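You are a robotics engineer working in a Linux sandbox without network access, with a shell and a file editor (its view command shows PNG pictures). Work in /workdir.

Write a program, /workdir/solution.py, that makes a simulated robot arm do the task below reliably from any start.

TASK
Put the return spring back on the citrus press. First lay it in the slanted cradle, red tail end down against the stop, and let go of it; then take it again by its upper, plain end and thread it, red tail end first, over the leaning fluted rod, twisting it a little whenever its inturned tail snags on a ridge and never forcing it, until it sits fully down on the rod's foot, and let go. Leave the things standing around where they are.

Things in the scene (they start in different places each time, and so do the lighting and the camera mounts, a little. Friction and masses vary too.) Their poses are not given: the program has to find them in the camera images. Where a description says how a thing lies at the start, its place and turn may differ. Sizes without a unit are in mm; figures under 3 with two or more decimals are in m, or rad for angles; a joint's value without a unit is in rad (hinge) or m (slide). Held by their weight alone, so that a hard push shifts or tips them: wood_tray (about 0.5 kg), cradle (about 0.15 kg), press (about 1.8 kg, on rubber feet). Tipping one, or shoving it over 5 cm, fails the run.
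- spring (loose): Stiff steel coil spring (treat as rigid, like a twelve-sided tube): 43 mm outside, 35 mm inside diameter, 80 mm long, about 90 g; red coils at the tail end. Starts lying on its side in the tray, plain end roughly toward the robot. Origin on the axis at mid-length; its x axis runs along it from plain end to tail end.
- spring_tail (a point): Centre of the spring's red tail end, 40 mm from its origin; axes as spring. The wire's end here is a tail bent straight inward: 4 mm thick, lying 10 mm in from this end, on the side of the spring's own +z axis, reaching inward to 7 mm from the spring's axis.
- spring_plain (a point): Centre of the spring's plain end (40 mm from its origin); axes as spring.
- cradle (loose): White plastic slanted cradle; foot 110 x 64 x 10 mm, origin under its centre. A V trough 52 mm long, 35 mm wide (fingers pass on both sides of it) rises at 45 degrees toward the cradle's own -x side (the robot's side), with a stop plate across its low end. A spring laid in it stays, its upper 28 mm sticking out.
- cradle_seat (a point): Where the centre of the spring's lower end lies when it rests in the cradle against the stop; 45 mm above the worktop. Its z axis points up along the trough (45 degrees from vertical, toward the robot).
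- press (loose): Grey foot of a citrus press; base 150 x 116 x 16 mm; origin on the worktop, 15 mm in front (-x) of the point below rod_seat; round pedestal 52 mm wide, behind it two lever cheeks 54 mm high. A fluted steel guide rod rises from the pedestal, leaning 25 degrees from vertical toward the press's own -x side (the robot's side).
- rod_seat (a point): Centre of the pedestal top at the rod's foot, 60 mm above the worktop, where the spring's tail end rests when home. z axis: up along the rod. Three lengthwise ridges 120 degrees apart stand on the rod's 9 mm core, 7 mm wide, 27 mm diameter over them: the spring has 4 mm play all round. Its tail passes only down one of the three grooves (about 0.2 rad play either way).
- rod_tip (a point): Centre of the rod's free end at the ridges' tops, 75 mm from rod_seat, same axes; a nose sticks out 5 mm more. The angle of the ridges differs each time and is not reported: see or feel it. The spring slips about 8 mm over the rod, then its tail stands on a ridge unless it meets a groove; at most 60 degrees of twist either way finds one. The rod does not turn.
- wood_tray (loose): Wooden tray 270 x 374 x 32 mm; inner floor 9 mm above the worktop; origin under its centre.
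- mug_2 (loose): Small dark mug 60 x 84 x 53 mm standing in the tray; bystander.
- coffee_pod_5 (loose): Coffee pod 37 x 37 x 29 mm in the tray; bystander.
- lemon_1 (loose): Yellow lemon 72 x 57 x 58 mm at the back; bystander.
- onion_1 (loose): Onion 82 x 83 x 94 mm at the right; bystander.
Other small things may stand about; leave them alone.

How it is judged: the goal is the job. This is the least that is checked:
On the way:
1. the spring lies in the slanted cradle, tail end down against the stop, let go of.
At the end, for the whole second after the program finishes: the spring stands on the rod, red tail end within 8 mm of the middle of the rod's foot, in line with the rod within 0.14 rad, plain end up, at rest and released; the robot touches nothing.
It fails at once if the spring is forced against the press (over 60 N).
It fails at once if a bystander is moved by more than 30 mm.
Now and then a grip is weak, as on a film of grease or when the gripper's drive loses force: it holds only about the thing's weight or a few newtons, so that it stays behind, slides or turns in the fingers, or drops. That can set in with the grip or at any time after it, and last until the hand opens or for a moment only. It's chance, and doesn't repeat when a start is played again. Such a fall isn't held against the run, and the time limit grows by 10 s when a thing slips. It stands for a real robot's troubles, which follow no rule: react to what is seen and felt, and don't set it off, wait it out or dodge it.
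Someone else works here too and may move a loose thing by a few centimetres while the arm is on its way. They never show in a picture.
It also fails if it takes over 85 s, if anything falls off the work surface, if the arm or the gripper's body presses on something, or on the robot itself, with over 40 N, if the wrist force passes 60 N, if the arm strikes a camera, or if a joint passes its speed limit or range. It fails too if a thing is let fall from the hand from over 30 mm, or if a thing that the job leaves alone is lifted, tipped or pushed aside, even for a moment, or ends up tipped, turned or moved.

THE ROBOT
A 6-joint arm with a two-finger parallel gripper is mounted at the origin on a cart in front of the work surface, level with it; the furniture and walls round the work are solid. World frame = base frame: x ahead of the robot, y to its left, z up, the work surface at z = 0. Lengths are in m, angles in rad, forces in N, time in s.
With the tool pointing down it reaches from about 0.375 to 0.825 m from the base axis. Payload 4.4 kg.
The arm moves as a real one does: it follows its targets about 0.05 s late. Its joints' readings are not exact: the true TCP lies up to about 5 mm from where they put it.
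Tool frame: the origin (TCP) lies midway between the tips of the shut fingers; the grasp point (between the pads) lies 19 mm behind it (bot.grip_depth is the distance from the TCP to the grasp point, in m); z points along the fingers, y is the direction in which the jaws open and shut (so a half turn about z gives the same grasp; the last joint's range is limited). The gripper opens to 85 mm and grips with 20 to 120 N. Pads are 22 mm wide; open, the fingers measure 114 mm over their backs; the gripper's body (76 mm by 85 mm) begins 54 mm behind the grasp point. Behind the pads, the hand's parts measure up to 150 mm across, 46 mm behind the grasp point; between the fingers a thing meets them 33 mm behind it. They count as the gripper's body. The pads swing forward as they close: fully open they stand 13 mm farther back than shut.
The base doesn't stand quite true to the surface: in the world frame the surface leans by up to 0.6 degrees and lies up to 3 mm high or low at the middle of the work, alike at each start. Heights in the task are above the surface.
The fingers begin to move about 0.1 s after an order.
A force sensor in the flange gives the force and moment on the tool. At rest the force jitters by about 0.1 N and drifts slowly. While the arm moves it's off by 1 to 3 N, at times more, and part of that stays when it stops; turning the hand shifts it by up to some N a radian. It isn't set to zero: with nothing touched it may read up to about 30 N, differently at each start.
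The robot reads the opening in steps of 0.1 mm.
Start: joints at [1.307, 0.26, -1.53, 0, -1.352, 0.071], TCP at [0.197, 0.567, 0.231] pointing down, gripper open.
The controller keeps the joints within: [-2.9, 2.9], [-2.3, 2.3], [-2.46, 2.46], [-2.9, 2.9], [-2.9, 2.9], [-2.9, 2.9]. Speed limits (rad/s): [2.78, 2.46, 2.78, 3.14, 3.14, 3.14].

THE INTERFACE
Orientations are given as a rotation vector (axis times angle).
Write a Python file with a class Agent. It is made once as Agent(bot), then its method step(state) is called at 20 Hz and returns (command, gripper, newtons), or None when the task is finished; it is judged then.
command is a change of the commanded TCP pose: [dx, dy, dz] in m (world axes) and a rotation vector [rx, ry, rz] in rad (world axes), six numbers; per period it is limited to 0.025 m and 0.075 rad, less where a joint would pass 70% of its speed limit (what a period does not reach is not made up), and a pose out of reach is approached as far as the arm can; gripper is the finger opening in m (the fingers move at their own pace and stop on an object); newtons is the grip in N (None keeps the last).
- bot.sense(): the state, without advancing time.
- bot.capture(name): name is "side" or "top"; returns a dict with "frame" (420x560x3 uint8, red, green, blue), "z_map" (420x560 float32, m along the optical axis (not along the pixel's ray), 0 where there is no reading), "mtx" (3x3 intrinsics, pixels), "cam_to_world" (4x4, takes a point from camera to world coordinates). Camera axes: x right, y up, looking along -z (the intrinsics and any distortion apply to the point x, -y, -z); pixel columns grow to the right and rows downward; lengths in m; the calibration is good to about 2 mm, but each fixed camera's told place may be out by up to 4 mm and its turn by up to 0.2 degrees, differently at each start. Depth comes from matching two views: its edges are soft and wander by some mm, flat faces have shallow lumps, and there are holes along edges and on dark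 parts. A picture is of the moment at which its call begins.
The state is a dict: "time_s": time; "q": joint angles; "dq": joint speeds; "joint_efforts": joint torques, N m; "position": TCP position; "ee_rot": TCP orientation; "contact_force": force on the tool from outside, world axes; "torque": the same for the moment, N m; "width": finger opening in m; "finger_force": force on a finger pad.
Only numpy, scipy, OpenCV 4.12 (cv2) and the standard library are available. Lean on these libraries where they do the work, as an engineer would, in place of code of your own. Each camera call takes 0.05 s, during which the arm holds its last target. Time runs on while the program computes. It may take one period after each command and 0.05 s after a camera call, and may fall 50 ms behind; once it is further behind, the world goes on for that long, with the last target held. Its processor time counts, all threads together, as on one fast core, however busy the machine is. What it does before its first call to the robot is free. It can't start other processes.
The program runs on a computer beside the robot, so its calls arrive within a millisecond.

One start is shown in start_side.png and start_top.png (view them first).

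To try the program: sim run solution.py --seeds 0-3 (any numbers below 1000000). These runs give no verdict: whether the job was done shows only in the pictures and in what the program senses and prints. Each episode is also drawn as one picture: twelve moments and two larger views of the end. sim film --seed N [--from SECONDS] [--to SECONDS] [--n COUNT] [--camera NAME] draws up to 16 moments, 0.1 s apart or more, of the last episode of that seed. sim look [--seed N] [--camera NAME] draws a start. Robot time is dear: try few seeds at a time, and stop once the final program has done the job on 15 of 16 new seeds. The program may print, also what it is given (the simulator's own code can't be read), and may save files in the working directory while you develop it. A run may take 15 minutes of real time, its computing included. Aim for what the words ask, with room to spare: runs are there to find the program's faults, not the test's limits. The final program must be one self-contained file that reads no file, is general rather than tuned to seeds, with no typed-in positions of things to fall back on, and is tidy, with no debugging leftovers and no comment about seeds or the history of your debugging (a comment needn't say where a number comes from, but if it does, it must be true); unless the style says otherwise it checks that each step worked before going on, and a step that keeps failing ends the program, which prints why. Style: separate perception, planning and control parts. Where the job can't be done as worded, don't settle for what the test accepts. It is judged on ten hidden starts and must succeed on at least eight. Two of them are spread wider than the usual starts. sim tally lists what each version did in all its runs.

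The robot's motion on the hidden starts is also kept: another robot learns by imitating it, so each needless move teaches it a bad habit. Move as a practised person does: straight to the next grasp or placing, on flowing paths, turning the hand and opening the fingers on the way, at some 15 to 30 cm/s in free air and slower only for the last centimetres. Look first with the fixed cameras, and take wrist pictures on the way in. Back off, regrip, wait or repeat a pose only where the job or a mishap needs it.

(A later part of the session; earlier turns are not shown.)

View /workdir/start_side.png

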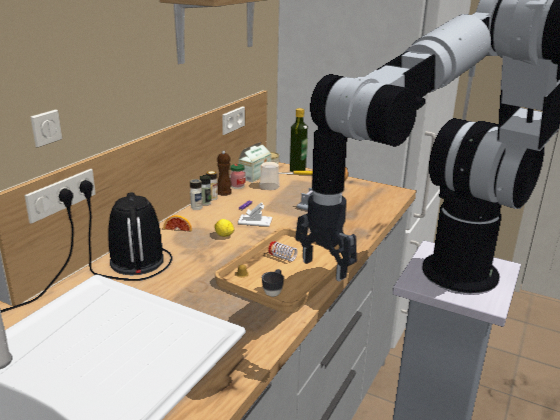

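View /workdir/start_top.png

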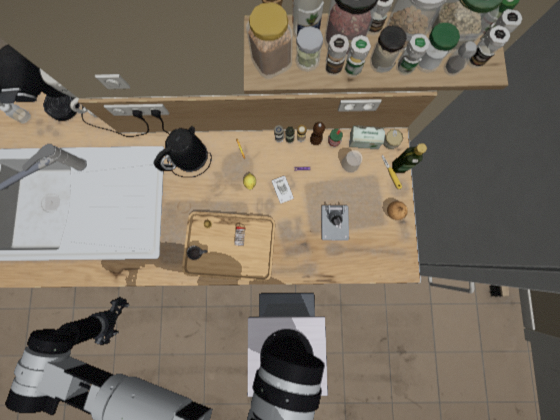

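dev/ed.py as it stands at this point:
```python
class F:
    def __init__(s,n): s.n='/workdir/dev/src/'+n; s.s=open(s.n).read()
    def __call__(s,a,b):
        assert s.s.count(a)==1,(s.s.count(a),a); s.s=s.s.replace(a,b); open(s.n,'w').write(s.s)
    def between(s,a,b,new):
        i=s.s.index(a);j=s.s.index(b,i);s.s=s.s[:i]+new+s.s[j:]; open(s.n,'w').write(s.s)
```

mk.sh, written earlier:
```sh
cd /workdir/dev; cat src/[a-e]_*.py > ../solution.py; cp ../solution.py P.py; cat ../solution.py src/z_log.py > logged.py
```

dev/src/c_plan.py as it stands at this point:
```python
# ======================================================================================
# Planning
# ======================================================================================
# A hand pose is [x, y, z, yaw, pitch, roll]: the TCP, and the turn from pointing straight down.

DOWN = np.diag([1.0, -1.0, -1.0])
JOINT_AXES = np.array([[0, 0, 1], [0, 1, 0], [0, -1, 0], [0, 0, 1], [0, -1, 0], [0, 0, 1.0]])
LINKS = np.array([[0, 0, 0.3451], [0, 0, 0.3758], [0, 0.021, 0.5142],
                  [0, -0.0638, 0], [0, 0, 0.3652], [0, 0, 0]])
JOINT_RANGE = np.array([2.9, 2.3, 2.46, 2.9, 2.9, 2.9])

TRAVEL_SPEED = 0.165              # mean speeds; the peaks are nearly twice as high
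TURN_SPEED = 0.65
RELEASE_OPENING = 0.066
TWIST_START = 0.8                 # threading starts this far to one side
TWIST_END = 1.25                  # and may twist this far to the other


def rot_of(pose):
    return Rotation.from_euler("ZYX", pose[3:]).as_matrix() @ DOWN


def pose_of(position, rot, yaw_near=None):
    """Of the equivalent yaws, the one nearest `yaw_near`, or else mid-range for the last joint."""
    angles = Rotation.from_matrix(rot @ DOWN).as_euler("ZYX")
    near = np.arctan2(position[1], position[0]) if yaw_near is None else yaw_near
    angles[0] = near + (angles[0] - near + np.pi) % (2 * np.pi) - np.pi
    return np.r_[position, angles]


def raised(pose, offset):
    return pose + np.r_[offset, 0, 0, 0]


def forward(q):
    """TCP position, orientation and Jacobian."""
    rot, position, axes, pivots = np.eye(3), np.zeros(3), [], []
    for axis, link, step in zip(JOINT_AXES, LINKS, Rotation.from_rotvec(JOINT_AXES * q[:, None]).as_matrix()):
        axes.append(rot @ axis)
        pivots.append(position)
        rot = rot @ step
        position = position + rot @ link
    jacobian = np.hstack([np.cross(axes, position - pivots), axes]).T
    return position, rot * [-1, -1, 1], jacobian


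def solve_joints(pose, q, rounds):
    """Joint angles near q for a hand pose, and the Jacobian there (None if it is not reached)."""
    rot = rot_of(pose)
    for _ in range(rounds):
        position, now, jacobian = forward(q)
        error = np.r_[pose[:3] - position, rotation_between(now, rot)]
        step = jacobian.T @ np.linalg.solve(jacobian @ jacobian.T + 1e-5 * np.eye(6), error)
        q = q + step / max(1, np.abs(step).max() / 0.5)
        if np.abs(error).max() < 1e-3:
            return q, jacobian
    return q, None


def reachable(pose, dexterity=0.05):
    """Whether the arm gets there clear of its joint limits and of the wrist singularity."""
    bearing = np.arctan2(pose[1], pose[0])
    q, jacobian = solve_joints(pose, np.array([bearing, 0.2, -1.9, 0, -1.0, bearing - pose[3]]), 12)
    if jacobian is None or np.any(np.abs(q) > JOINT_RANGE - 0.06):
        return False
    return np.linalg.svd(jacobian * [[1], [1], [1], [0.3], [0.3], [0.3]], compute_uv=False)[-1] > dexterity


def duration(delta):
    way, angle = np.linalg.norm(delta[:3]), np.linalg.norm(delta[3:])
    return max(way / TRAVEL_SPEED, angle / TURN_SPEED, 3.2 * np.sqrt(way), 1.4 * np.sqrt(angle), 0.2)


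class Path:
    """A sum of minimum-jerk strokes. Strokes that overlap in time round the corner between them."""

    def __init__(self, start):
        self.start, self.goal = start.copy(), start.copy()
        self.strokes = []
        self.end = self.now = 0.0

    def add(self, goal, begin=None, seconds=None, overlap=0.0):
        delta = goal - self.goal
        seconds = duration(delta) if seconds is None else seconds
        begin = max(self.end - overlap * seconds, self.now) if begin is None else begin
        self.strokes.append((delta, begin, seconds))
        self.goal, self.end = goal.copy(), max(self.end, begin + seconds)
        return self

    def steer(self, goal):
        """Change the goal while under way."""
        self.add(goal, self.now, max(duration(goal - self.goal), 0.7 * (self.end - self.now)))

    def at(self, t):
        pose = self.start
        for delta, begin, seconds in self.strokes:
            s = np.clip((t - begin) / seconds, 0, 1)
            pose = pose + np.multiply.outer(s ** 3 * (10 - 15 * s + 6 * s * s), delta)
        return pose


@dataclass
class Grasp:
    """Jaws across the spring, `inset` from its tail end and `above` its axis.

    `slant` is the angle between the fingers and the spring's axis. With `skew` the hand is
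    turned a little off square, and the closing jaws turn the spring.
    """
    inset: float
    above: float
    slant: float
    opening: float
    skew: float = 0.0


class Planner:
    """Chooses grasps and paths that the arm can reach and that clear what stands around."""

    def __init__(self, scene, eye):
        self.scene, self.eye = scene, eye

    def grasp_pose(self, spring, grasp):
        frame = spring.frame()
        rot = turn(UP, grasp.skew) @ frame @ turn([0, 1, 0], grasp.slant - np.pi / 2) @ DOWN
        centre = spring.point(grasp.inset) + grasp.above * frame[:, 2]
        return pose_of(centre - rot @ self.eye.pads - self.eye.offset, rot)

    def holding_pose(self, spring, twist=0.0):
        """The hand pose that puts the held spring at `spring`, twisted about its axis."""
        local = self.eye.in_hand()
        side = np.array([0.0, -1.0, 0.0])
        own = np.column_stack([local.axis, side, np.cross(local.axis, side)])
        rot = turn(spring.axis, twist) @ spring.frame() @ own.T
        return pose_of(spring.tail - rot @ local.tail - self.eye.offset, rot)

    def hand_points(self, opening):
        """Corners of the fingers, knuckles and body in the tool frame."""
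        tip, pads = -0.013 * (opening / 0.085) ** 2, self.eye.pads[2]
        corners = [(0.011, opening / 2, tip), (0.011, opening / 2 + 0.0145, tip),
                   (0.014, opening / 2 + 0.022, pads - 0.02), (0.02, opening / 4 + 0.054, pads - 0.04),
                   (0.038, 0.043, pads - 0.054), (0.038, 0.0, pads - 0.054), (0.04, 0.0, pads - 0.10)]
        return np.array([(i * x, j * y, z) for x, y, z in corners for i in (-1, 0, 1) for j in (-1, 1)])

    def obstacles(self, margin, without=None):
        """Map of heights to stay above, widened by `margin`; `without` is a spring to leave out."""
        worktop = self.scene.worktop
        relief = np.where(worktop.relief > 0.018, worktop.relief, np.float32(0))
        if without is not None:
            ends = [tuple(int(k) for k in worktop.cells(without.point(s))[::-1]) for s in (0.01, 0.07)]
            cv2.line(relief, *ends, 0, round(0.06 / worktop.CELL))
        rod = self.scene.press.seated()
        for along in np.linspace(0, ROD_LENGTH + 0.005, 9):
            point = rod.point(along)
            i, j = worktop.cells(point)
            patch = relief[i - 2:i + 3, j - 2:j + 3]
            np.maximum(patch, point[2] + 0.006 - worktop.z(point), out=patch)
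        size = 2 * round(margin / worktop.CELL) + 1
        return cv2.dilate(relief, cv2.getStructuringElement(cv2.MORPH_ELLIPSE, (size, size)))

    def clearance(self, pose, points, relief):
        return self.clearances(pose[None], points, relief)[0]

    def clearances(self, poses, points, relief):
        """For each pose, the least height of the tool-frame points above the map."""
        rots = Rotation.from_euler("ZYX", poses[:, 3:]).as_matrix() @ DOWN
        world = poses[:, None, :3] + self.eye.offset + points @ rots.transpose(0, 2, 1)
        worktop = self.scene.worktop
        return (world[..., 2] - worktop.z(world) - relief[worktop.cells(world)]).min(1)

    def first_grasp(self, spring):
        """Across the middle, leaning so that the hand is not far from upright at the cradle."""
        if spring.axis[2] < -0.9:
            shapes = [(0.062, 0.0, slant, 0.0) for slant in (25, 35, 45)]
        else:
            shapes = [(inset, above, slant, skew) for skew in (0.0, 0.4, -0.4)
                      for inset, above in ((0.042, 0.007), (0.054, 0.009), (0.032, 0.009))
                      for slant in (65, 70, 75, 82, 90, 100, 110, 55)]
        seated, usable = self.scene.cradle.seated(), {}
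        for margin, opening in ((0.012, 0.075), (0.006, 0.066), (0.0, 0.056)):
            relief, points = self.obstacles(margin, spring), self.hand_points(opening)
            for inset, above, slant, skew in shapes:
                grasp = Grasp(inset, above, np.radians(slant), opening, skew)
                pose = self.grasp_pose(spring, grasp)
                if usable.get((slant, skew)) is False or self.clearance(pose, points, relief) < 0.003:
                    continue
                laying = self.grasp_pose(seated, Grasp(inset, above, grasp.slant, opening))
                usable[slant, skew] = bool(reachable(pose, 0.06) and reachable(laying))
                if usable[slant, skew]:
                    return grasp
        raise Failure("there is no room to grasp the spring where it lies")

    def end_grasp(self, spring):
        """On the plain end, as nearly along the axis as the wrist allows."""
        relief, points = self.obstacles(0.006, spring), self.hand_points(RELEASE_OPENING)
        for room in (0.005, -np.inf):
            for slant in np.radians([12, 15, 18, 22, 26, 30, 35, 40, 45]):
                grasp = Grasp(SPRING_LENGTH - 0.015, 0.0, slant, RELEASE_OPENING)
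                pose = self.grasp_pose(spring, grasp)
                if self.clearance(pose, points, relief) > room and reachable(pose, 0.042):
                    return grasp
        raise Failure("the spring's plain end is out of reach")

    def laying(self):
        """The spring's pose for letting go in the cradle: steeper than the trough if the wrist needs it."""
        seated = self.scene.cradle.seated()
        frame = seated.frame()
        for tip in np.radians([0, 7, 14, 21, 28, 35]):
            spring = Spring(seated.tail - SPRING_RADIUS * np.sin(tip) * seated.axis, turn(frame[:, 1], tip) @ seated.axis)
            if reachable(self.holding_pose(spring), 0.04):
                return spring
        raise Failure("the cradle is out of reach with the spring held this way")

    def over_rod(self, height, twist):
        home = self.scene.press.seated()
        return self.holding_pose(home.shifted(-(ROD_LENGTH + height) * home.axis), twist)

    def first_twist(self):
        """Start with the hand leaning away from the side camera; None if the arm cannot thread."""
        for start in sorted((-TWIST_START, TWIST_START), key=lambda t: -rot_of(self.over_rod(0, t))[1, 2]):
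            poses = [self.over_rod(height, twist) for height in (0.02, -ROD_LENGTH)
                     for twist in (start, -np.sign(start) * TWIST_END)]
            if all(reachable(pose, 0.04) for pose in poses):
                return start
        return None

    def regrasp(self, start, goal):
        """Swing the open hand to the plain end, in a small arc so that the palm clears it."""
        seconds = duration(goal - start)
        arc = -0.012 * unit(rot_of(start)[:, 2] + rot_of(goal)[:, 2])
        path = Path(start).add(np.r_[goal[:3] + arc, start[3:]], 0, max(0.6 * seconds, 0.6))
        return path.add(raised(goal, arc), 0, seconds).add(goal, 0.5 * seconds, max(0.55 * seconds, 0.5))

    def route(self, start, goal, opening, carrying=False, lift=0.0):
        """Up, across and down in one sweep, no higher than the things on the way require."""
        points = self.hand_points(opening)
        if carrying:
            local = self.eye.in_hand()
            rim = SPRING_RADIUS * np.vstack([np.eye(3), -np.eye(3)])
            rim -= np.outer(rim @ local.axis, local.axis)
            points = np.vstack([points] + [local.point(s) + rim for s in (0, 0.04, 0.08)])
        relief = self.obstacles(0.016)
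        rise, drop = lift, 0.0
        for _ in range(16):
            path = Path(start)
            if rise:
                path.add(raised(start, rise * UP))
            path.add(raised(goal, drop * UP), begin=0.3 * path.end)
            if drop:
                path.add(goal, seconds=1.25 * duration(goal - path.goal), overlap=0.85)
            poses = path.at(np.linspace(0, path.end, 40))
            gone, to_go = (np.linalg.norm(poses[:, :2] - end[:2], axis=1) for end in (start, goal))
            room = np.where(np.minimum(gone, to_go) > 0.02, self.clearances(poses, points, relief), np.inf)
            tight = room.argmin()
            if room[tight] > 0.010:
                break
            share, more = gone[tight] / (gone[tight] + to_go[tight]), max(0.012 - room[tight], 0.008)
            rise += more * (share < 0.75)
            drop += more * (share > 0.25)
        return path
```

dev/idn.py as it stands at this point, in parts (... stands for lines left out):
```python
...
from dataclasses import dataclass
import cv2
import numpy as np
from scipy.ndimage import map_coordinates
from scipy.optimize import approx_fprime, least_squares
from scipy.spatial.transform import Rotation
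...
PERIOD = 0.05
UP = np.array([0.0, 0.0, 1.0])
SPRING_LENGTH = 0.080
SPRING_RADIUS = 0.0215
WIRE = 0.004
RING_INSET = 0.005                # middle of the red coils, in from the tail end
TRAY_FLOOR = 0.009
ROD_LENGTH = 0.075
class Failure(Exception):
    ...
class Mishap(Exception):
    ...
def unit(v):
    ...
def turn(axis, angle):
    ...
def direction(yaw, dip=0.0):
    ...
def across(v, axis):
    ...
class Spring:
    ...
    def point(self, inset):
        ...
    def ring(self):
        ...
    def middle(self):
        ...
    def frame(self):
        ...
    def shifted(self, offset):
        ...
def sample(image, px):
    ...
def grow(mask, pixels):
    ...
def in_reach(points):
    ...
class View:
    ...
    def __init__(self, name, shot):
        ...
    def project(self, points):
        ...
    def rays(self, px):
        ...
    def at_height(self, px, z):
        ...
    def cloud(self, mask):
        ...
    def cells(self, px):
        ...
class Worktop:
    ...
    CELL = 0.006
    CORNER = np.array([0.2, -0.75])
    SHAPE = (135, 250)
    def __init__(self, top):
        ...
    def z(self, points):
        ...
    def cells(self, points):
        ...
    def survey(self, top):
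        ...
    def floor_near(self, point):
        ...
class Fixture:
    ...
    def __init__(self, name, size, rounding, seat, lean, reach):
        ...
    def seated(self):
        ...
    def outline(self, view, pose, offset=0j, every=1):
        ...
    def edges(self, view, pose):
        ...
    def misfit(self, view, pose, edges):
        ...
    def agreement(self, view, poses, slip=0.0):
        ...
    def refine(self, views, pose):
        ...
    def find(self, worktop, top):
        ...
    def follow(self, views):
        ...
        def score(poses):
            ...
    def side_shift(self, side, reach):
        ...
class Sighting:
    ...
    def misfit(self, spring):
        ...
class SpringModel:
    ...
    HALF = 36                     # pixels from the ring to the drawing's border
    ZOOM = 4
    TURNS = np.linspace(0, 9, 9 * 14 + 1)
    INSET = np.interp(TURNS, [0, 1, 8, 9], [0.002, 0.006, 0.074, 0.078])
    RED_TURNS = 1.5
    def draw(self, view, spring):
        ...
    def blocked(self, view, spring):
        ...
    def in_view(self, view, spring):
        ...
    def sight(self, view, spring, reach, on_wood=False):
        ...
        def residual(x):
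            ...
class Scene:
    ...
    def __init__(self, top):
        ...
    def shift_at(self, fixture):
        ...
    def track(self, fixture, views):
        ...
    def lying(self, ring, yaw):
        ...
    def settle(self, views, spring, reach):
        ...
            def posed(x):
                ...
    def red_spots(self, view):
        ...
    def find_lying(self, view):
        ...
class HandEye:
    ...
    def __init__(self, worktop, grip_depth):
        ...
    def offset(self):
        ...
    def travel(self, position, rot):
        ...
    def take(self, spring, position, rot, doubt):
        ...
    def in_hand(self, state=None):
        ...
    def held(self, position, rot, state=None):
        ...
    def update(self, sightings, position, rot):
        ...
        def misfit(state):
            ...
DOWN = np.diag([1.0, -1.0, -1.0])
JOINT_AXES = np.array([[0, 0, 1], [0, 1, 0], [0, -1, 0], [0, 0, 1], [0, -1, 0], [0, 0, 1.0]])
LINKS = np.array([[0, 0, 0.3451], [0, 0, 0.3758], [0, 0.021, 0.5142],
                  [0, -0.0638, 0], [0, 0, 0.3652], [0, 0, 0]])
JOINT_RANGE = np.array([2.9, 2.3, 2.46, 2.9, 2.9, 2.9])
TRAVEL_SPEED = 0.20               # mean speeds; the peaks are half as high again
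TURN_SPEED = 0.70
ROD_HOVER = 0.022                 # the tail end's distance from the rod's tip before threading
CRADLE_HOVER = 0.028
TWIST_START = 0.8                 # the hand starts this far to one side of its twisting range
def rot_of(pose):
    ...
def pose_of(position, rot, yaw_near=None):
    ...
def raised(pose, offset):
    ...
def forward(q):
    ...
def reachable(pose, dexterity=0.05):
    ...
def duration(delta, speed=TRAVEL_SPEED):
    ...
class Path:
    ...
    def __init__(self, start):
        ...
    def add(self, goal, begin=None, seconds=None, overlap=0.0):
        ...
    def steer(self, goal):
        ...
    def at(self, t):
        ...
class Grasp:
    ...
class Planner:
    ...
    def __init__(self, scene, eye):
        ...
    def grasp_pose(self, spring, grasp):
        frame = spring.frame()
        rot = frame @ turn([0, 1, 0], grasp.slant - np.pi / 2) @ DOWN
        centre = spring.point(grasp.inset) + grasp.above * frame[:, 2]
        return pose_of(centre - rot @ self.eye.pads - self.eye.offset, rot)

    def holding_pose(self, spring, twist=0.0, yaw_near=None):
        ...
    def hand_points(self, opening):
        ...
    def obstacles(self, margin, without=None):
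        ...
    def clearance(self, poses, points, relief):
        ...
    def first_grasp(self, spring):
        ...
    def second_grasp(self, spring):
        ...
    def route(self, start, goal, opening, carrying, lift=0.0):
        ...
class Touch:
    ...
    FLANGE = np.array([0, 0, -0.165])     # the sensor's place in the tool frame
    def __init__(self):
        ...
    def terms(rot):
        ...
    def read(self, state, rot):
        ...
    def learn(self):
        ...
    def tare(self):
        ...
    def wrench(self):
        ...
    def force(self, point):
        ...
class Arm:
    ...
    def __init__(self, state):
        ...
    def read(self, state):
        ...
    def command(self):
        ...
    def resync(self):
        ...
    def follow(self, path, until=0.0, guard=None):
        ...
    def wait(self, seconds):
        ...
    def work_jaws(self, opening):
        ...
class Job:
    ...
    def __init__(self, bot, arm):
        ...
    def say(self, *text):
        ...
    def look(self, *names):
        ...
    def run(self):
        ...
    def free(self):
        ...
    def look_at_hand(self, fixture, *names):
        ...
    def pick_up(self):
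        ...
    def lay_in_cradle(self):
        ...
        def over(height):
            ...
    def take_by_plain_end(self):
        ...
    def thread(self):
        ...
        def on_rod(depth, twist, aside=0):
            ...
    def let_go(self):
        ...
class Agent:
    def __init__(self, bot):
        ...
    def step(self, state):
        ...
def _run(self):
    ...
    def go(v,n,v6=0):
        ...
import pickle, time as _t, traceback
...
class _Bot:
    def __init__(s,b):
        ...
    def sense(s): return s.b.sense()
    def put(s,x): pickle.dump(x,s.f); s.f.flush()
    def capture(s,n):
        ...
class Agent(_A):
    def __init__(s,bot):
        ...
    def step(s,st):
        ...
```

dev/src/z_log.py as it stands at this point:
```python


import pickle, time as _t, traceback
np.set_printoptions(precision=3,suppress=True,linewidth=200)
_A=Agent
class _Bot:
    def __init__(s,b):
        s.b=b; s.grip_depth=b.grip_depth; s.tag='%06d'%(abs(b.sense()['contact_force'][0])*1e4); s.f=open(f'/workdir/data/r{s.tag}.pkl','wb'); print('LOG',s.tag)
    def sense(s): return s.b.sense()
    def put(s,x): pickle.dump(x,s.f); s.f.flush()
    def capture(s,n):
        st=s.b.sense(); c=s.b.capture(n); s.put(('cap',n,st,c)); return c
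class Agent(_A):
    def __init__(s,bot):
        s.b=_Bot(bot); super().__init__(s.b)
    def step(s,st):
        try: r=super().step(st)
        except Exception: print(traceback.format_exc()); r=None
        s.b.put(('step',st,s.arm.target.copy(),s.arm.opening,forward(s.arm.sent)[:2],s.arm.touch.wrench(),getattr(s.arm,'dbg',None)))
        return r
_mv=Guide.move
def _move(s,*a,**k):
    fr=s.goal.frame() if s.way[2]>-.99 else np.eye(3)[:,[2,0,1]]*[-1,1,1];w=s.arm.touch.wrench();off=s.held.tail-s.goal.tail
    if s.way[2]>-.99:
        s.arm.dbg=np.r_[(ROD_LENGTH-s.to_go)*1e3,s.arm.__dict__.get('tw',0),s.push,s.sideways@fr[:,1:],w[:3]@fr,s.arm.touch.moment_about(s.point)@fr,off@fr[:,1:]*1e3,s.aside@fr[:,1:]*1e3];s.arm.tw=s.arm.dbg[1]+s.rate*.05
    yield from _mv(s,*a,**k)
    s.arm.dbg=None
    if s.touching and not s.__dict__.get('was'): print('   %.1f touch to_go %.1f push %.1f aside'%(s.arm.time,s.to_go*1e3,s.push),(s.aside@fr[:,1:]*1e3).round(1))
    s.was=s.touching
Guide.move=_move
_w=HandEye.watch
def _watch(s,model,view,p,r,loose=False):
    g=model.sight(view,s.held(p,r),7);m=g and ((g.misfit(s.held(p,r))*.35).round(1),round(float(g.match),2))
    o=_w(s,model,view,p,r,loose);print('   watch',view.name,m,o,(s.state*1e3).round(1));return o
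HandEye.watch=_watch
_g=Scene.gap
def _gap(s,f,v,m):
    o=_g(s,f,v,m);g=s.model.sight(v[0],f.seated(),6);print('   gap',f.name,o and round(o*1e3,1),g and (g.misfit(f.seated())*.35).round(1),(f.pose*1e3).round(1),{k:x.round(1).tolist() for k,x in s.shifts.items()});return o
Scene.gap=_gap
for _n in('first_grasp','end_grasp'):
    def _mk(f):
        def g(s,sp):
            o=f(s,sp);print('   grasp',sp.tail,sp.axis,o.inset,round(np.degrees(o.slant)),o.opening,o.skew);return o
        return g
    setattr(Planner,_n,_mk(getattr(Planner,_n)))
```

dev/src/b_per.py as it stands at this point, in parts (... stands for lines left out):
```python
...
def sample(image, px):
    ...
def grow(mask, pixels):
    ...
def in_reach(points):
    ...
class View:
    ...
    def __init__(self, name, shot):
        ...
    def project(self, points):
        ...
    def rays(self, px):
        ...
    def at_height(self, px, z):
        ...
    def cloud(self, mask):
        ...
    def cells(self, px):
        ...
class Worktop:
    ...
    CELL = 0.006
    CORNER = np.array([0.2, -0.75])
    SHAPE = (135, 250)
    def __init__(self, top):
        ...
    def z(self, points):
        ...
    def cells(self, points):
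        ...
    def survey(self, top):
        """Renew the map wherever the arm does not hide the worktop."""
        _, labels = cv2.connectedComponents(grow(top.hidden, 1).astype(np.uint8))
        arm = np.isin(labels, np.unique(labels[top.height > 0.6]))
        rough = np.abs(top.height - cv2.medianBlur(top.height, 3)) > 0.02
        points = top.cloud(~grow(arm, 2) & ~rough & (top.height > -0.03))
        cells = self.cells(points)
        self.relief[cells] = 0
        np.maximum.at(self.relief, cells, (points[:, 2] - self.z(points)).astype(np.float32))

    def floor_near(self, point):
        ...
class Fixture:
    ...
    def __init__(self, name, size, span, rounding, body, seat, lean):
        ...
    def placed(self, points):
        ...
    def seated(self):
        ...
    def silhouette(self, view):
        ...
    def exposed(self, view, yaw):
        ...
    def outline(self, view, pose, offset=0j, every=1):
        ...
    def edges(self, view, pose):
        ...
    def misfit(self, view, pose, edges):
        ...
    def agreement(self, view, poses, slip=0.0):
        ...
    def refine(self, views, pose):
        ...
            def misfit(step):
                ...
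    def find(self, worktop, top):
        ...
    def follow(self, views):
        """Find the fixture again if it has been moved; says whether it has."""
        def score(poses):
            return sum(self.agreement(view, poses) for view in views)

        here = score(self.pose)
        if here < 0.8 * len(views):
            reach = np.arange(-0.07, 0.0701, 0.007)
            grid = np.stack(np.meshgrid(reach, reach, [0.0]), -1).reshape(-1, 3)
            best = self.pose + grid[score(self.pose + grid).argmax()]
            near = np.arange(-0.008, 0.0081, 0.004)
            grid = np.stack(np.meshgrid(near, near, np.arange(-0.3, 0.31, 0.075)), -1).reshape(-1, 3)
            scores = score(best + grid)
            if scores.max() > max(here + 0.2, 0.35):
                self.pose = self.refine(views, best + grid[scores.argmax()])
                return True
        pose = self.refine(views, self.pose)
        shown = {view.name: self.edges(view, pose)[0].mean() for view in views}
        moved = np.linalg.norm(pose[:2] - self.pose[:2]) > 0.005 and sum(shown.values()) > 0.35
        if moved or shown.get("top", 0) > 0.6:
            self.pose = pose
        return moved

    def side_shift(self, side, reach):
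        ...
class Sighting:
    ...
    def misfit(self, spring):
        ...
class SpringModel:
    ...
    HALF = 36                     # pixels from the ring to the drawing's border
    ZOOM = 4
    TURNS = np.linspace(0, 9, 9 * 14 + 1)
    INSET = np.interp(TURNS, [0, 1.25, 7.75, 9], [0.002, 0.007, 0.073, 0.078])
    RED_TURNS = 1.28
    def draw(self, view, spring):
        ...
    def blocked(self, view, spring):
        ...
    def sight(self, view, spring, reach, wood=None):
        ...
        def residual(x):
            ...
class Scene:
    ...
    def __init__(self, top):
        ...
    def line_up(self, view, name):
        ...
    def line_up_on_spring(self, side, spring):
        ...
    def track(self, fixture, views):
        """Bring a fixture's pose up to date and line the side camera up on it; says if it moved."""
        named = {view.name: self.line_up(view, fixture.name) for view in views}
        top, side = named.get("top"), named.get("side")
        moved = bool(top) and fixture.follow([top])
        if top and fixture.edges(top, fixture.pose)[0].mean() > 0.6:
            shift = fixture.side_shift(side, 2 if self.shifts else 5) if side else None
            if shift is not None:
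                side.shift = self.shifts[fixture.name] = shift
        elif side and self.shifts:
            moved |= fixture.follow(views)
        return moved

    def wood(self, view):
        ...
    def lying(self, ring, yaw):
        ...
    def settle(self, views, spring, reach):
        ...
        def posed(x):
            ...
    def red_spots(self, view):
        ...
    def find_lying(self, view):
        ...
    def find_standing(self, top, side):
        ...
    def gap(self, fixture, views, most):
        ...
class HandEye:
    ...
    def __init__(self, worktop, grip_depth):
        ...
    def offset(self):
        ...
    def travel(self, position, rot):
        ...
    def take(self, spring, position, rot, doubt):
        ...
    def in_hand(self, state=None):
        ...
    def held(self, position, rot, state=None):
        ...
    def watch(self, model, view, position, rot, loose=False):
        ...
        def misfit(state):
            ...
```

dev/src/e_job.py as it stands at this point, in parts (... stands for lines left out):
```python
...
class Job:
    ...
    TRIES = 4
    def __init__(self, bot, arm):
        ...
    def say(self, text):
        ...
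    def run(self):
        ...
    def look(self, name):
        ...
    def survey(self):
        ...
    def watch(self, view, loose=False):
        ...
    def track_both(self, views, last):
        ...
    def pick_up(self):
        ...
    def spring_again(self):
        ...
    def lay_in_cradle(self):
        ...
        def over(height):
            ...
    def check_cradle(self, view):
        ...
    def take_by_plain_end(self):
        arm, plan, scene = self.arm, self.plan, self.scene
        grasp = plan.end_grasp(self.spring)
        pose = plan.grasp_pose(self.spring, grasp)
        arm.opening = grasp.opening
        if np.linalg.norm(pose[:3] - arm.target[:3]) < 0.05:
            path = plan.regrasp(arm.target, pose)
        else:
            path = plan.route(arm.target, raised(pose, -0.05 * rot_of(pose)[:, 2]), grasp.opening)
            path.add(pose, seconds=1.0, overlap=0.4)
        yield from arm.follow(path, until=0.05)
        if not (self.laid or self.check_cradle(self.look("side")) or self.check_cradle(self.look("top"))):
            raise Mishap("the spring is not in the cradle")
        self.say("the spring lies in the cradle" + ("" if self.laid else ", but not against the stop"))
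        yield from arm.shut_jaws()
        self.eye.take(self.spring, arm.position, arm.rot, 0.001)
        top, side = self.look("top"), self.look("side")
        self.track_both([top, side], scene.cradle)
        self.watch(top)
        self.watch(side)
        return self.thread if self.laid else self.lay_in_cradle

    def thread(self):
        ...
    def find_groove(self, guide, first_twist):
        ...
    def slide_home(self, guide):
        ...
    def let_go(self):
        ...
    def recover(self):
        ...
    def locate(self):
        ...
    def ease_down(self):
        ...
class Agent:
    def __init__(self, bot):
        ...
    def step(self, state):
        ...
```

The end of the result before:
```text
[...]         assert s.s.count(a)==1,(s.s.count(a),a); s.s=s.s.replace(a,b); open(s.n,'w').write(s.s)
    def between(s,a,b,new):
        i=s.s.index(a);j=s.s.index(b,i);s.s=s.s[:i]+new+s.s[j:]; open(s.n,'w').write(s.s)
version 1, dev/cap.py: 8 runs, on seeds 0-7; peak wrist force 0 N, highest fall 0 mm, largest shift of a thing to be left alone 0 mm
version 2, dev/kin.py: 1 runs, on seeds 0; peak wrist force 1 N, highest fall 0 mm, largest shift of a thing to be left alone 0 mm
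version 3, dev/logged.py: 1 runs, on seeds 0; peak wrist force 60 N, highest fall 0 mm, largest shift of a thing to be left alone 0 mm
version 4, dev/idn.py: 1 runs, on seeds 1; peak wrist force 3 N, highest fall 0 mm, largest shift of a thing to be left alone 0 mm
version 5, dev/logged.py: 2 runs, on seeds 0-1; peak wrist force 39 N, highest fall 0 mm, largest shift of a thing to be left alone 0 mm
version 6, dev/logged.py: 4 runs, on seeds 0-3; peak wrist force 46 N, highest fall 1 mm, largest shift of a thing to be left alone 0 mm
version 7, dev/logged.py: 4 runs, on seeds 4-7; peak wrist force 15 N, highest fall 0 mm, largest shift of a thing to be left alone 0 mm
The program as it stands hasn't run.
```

```bash
cd /workdir; sed -n 250,325p dev/src/b_per.py
```

```text
            if scores.max() > max(here + 0.2, 0.35):
                self.pose = self.refine(views, best + grid[scores.argmax()])
                return True
        pose = self.refine(views, self.pose)
        shown = {view.name: self.edges(view, pose)[0].mean() for view in views}
        moved = np.linalg.norm(pose[:2] - self.pose[:2]) > 0.005 and sum(shown.values()) > 0.35
        if moved or shown.get("top", 0) > 0.6:
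            self.pose = pose
        return moved

    def side_shift(self, side, reach):
        """The shift that lays the outline on the side picture, or None if too little shows."""
        given = side.shift
        steps = np.arange(-reach, reach + 0.1)
        slips = np.stack(np.meshgrid(steps, steps), -1).reshape(-1, 1, 2)
        scores = self.agreement(side, self.pose, slips)
        side.shift = given + slips[scores >= scores.max() - 0.02].mean((0, 1))
        for _ in range(3):
            edges = self.edges(side, self.pose)
            normal, miss = edges[2], self.misfit(side, self.pose, edges)
            if len(miss) < 0.3 * len(self.points) or np.linalg.eigvalsh(normal.T @ normal)[0] < 2:
                side.shift = given
                return None
            side.shift = side.shift + least_squares(lambda d: miss + normal @ d, [0, 0], loss="soft_l1",
                                                    f_scale=0.3, xtol=0.02, ftol=0.01).x
        shift, side.shift = side.shift, given
        return shift


@dataclass
class Sighting:
    """The spring as one camera saw it, in pixels."""
    view: View
    ring: np.ndarray
    slant: float                  # direction from the ring to the plain end; nan if not measured
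    match: float

    def misfit(self, spring):
        """In standard deviations."""
        ring, plain = self.view.project(np.array([spring.ring, spring.point(SPRING_LENGTH)]))
        miss = (ring - self.ring) / 0.35
        if np.isnan(self.slant):
            return miss
        return np.r_[miss, (plain - self.ring) @ [-np.sin(self.slant), np.cos(self.slant)] / 0.5]


class SpringModel:
    """Draws the coil as a camera would see it and lays that drawing on the picture."""
    HALF = 36                     # pixels from the ring to the drawing's border
    ZOOM = 4
    TURNS = np.linspace(0, 9, 9 * 14 + 1)
    INSET = np.interp(TURNS, [0, 1.25, 7.75, 9], [0.002, 0.007, 0.073, 0.078])
    RED_TURNS = 1.28

    def draw(self, view, spring):
        """Cover by red and by plain wire, averaged over the unknown roll, centred on the ring."""
        frame, centre = spring.frame(), view.project(spring.ring)
        size = 2 * self.HALF + 1
        width = round(self.ZOOM * WIRE * view.focal[0] / np.linalg.norm(spring.ring - view.eye))
        cover = np.zeros((size, size, 3), np.float32)
        rolls = (0, 0.25, 0.5, 0.75)
        for roll in rolls:
            angle = 2 * np.pi * (self.TURNS + roll)
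            radius = SPRING_RADIUS - WIRE / 2
            wire = spring.tail + np.c_[-self.INSET, radius * np.cos(angle), radius * np.sin(angle)] @ frame.T
            px = (view.project(wire) - centre + self.HALF + 0.5) * self.ZOOM - 0.5
            px = np.rint(16 * px).astype(int).tolist()
            canvas = np.zeros((size * self.ZOOM, size * self.ZOOM, 3), np.uint8)
            for i in np.argsort(-np.linalg.norm(wire[1:] - view.eye, axis=1)):
                colour = (255, 0, 0) if self.TURNS[i] < self.RED_TURNS else (0, 255, 0)
                cv2.line(canvas, px[i], px[i + 1], colour, max(width - 1, 1), cv2.LINE_8, 4)
            cover += cv2.resize(canvas, (size, size), interpolation=cv2.INTER_AREA)
        cover = cv2.GaussianBlur(cover / (255 * len(rolls)), (0, 0), 0.55)
        return cover[..., 0], cover[..., 1]

    def blocked(self, view, spring):
```

```bash
cd /workdir/dev; cat > e20.py <<'E'
from ed import F
f=F('c_plan.py')
f('''    `slant` is the angle between the fingers and the spring's axis. With `skew` the hand is
    turned a little off square, and the closing jaws turn the spring.
''','''    `slant` is the angle between the fingers and the spring's axis.
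''')
f("    skew: float = 0.0\n","")
f("rot = turn(UP, grasp.skew) @ frame @","rot = frame @")
f.between("        if spring.axis[2] < -0.9:\n            shapes",'        raise Failure("there is no room','''        if spring.axis[2] < -0.9:
            shapes = [(0.062, 0.0, slant) for slant in (25, 35, 45)]
        else:
            shapes = [(inset, above, slant) for inset, above in ((0.042, 0.007), (0.054, 0.009), (0.032, 0.009))
                      for slant in (65, 70, 75, 82, 90, 100, 110, 55)]
        seated, usable = self.scene.cradle.seated(), {}
        for margin, opening in ((0.018, 0.075), (0.018, 0.066), (0.012, 0.066),
                                (0.012, 0.058), (0.006, 0.058), (0.0, 0.056)):
            relief, points = self.obstacles(margin, spring), self.hand_points(opening)
            for inset, above, slant in shapes:
                grasp = Grasp(inset, above, np.radians(slant), opening)
                pose = self.grasp_pose(spring, grasp)
                if usable.get(slant) is False or self.clearance(pose, points, relief) < 0.003:
                    continue
                usable[slant] = bool(reachable(pose, 0.06) and reachable(self.grasp_pose(seated, grasp)))
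                if usable[slant]:
                    return grasp
''')
F('z_log.py')(",o.opening,o.skew)",",o.opening)")
f=F('b_per.py')
f('''        rough = np.abs(top.height - cv2.medianBlur(top.height, 3)) > 0.02
        points = top.cloud(~grow(arm, 2) & ~rough & (top.height > -0.03))
        cells''','''        smooth = cv2.medianBlur(top.height, 3)
        v, u = np.nonzero(~grow(arm, 2) & (smooth > -0.03))
        points = top.at_height(np.c_[u, v], smooth[v, u])
        cells''')
f('''        """Find the fixture again if it has been moved; says whether it has."""''','''        """Bring the pose up to date, searching round about if the outline is no longer there."""''')
f('''                self.pose = self.refine(views, best + grid[scores.argmax()])
                return True
''','''                self.pose = self.refine(views, best + grid[scores.argmax()])
                return
''')
f('''            self.pose = pose
        return moved
''','''            self.pose = pose
''')
f('''        moved = bool(top) and fixture.follow([top])
''','''        before = fixture.pose
        if top:
            fixture.follow([top])
''')
f('''            moved |= fixture.follow(views)
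        return moved
''','''            fixture.follow(views)
        return np.linalg.norm(fixture.pose[:2] - before[:2]) > 0.010
''')
f=F('e_job.py')
f("arm.rot, 0.001)","arm.rot, 0.0015)")
E
python3 e20.py; cd ..; sh dev/mk.sh; sim run dev/logged.py --seeds 8-11
```

```text
seed 8: ran (19.64 s, 0.09 s of it while the program computed)
  peaks (forces smoothed over 0.04 s; joint_speed as a share of its limit): {'wrist_N': 10.64, 'joint_speed': 0.48}; upsets: ['cradle was moved 16 mm at 5.2 s']
  printed:
    LOG 002306
       grasp [0.509 0.283 0.035] [ 1.     0.026 -0.   ] 0.042 65 0.075
       watch top (array([0., 0.]), 0.68) 0.0 [0.  0.1 1.9 0.1 0.  0. ]
      5.9 s: the cradle has been moved
       watch side (array([ 0.3, -2.1]), 0.84) 0.0 [-5.5  1.  -0.9  6.3  1.7 -0.5]
       watch side (array([ 0.1, -0.1]), 0.85) 0.0 [-5.6  1.1 -1.   6.5  1.7 -0.6]
       gap cradle -0.4 [-0.  -0.2] [532.6 -50.7 196.2] {'spring': [1.2, -1.5], 'cradle': [0.6, -2.1]}
       grasp [ 0.562 -0.045  0.046] [ 0.694  0.144 -0.706] 0.065 12 0.066
      9.4 s: the spring lies in the cradle
       watch top (array([ 0.2, -0. ]), 0.77) 0.0 [-5.7  1.6 -0.9 -0.1  0.2  0. ]
       watch side (array([ 0.1, -0.4]), 0.74) 0.0 [-5.7  1.9 -0.8 -0.5  0.9 -1.2]
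       watch side (array([ 1. , -0.2]), 0.54) 0.0 [-2.3  3.1 -1.4 -2.2  0.  -1.2]
       watch top None None [-2.3  3.1 -1.4 -2.2  0.  -1.2]
       watch side (array([-0.4, -0.7]), 0.59) 0.0024900263279835386 [-3.9  2.8 -1.7 -1.2  2.3 -1.4]
       17.2 touch to_go -1.9 push 4.6 aside [-0.7 -1.3]
       gap press -3.9 [-0.1 -1. ] [ 612.4 -360.9   21.2] {'spring': [1.2, -1.5], 'cradle': [0.6, -2.1], 'press': [0.7, -2.1]}
     18.2 s: the spring sits on the rod's foot
seed 9: ran (20.83 s, 0.08 s of it while the program computed)
  peaks (forces smoothed over 0.04 s; joint_speed as a share of its limit): {'wrist_N': 7.74, 'joint_speed': 0.44}; upsets: ['cradle was moved 22 mm at 6.3 s']
  printed:
    LOG 044503
       grasp [0.661 0.273 0.032] [ 0.98  -0.197 -0.   ] 0.042 65 0.075
       watch top (array([1. , 0.1]), 0.65) 0.0 [ 0.8  3.9 -0.1 -0.4 -0.2 -0. ]
      7.2 s: the cradle has been moved
       watch side (array([1.1, 0.2]), 0.81) 0.0 [ 2.6  4.3 -2.2  0.2 -3.   0.6]
       watch side (array([0.1, 0.1]), 0.84) 0.0 [ 2.8  4.3 -2.4  0.2 -3.2  0.6]
       gap cradle 0.3 [-0.1 -0. ] [ 446.1 -144.7  163.1] {'spring': [0.4, 3.0], 'press': [-0.4, 2.7], 'cradle': [-0.3, 2.4]}
       grasp [ 0.475 -0.14   0.044] [ 0.701  0.118 -0.703] 0.065 22 0.066
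     10.6 s: the spring lies in the cradle
       watch top (array([-0.2, -0. ]), 0.77) 0.0 [ 3.   3.8 -2.6 -0.  -0.3 -0.1]
       watch side (array([ 0.1, -0.4]), 0.7) 0.0 [ 2.9  4.  -2.6 -0.3  0.5 -1.4]
       watch side (array([0.3, 0.9]), 0.55) 0.0 [ 5.5  4.2 -2.  -1.9 -1.2 -0.5]
       watch top None None [ 5.5  4.2 -2.  -1.9 -1.2 -0.5]
       15.1 touch to_go 66.3 push 3.7 aside [0. 0.]
       watch side (array([-0.1, -0.1]), 0.67) 0.0001874148342356981 [ 5.3  4.1 -1.9 -2.  -1.  -0.6]
       18.4 touch to_go -0.3 push 5.5 aside [0.2 0.1]
       gap press -1.9 [-0.3 -0.7] [ 634.6 -124.7  344.4] {'spring': [0.4, 3.0], 'press': [-0.6, 2.7], 'cradle': [-0.3, 2.4]}
     19.4 s: the spring sits on the rod's foot
seed 10: ran (22.77 s, 0.12 s of it while the program computed)
  peaks (forces smoothed over 0.04 s; joint_speed as a share of its limit): {'wrist_N': 15.62, 'joint_speed': 0.45}
  printed:
    LOG 029933
       grasp [0.628 0.269 0.031] [ 0.985 -0.171 -0.   ] 0.042 65 0.075
       watch top (array([1.5, 0.3]), 0.73) 0.0 [ 1.   6.  -1.8  0.3 -0.1  0.2]
       watch side (array([ 0.4, -1. ]), 0.83) 0.0 [-1.2  7.  -3.2  3.2  0.4  0.1]
       8.3 touch to_go 1.0 push 10.3 aside [0. 0.]
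       gap cradle 0.2 [-0.3 -0.3] [453.3 -83.5 288.9] {'spring': [0.2, 0.8], 'press': [-0.5, 0.4], 'cradle': [-0.3, 0.2]}
       grasp [ 0.482 -0.075  0.042] [ 0.68   0.207 -0.703] 0.065 22 0.066
      9.8 s: the spring lies in the cradle
       watch top (array([-0.5, -0. ]), 0.83) 0.0 [-0.6  5.6 -3.8 -0.4 -0.9 -0.8]
       watch side (array([-0.1, -0.2]), 0.75) 0.0 [-0.6  5.7 -3.8 -0.6 -0.7 -1.5]
       watch side (array([0.4, 0.4]), 0.61) 0.0 [ 1.2  6.  -3.8 -1.4 -1.6 -1.1]
       watch top (array([-0.8,  0.4]), 0.96) 0.0 [ 0.5  4.3 -5.4  0.6 -2.6 -0.7]
       14.7 touch to_go 67.0 push 4.4 aside [0. 0.]
       15.9 touch to_go 67.0 push 3.9 aside [0. 0.]
       16.2 touch to_go 67.1 push 3.3 aside [0. 0.]
       17.7 touch to_go 66.2 push 3.0 aside [0. 0.]
       watch side (array([-0.2, -0.2]), 0.81) 0.00019609010323253735 [-0.2  4.2 -5.7  0.7 -2.4 -0.8]
       20.4 touch to_go 0.1 push 6.0 aside [ 0.4 -0.8]
       gap press -0.8 [-0.4 -0.4] [ 517.  -321.3  328.2] {'spring': [0.2, 0.8], 'press': [-0.4, 0.3], 'cradle': [-0.3, 0.2]}
     21.4 s: the spring sits on the rod's foot
seed 11: ran (19.82 s, 0.17 s of it while the program computed)
  peaks (forces smoothed over 0.04 s; joint_speed as a share of its limit): {'wrist_N': 11.49, 'joint_speed': 0.43}
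  printed:
    LOG 067539
       grasp [0.578 0.26  0.036] [ 0.997 -0.084 -0.   ] 0.042 65 0.075
       watch top (array([ 0.6, -0.1]), 0.72) 0.0 [ 0.2  2.3  4.7 -0.4 -0.2 -0.1]
       watch side (array([ 0.8, -1.7]), 0.8) 0.0 [-3.7  4.   1.4  5.1  0.3 -0.5]
       8.2 touch to_go 1.3 push 5.2 aside [0. 0.]
       gap cradle -0.0 [0.1 0.1] [ 502.8 -151.2   34.5] {'spring': [-4.8, 0.3], 'cradle': [-4.2, -0.1]}
       grasp [ 0.533 -0.15   0.049] [ 0.708  0.027 -0.706] 0.065 12 0.066
      9.9 s: the spring lies in the cradle
       watch top (array([-0.1, -0.2]), 0.78) 0.0 [-3.7  3.8  1.3 -0.3 -0.2 -0.7]
       watch side (array([0.5, 0.5]), 0.77) 0.0 [-3.6  4.   1.4  0.6 -0.6  2. ]
       watch side (array([-0.3, -1. ]), 0.52) 0.0 [-6.3  4.1  0.5  2.3  1.4  1.2]
       watch top None None [-6.3  4.1  0.5  2.3  1.4  1.2]
       watch side (array([-0.2, -0.3]), 0.65) 0.0009112028106918965 [-7.   4.   0.4  2.7  2.2  1.1]
       17.4 touch to_go -1.4 push 3.9 aside [-0.6 -0.4]
       gap press -1.2 [-0.5 -0.6] [ 565.3 -301.1  -12. ] {'spring': [-4.8, 0.3], 'cradle': [-4.2, -0.1], 'press': [-4.1, -0.3]}
     18.4 s: the spring sits on the rod's foot
seed 8 drawn, picture: /workdir/pics/film_25_8.png
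seed 9 drawn, picture: /workdir/pics/film_25_9.png
seed 10 drawn, picture: /workdir/pics/film_25_10.png
seed 11 drawn, picture: /workdir/pics/film_25_11.png
4 run
```

View /workdir/pics/film_25_8.png

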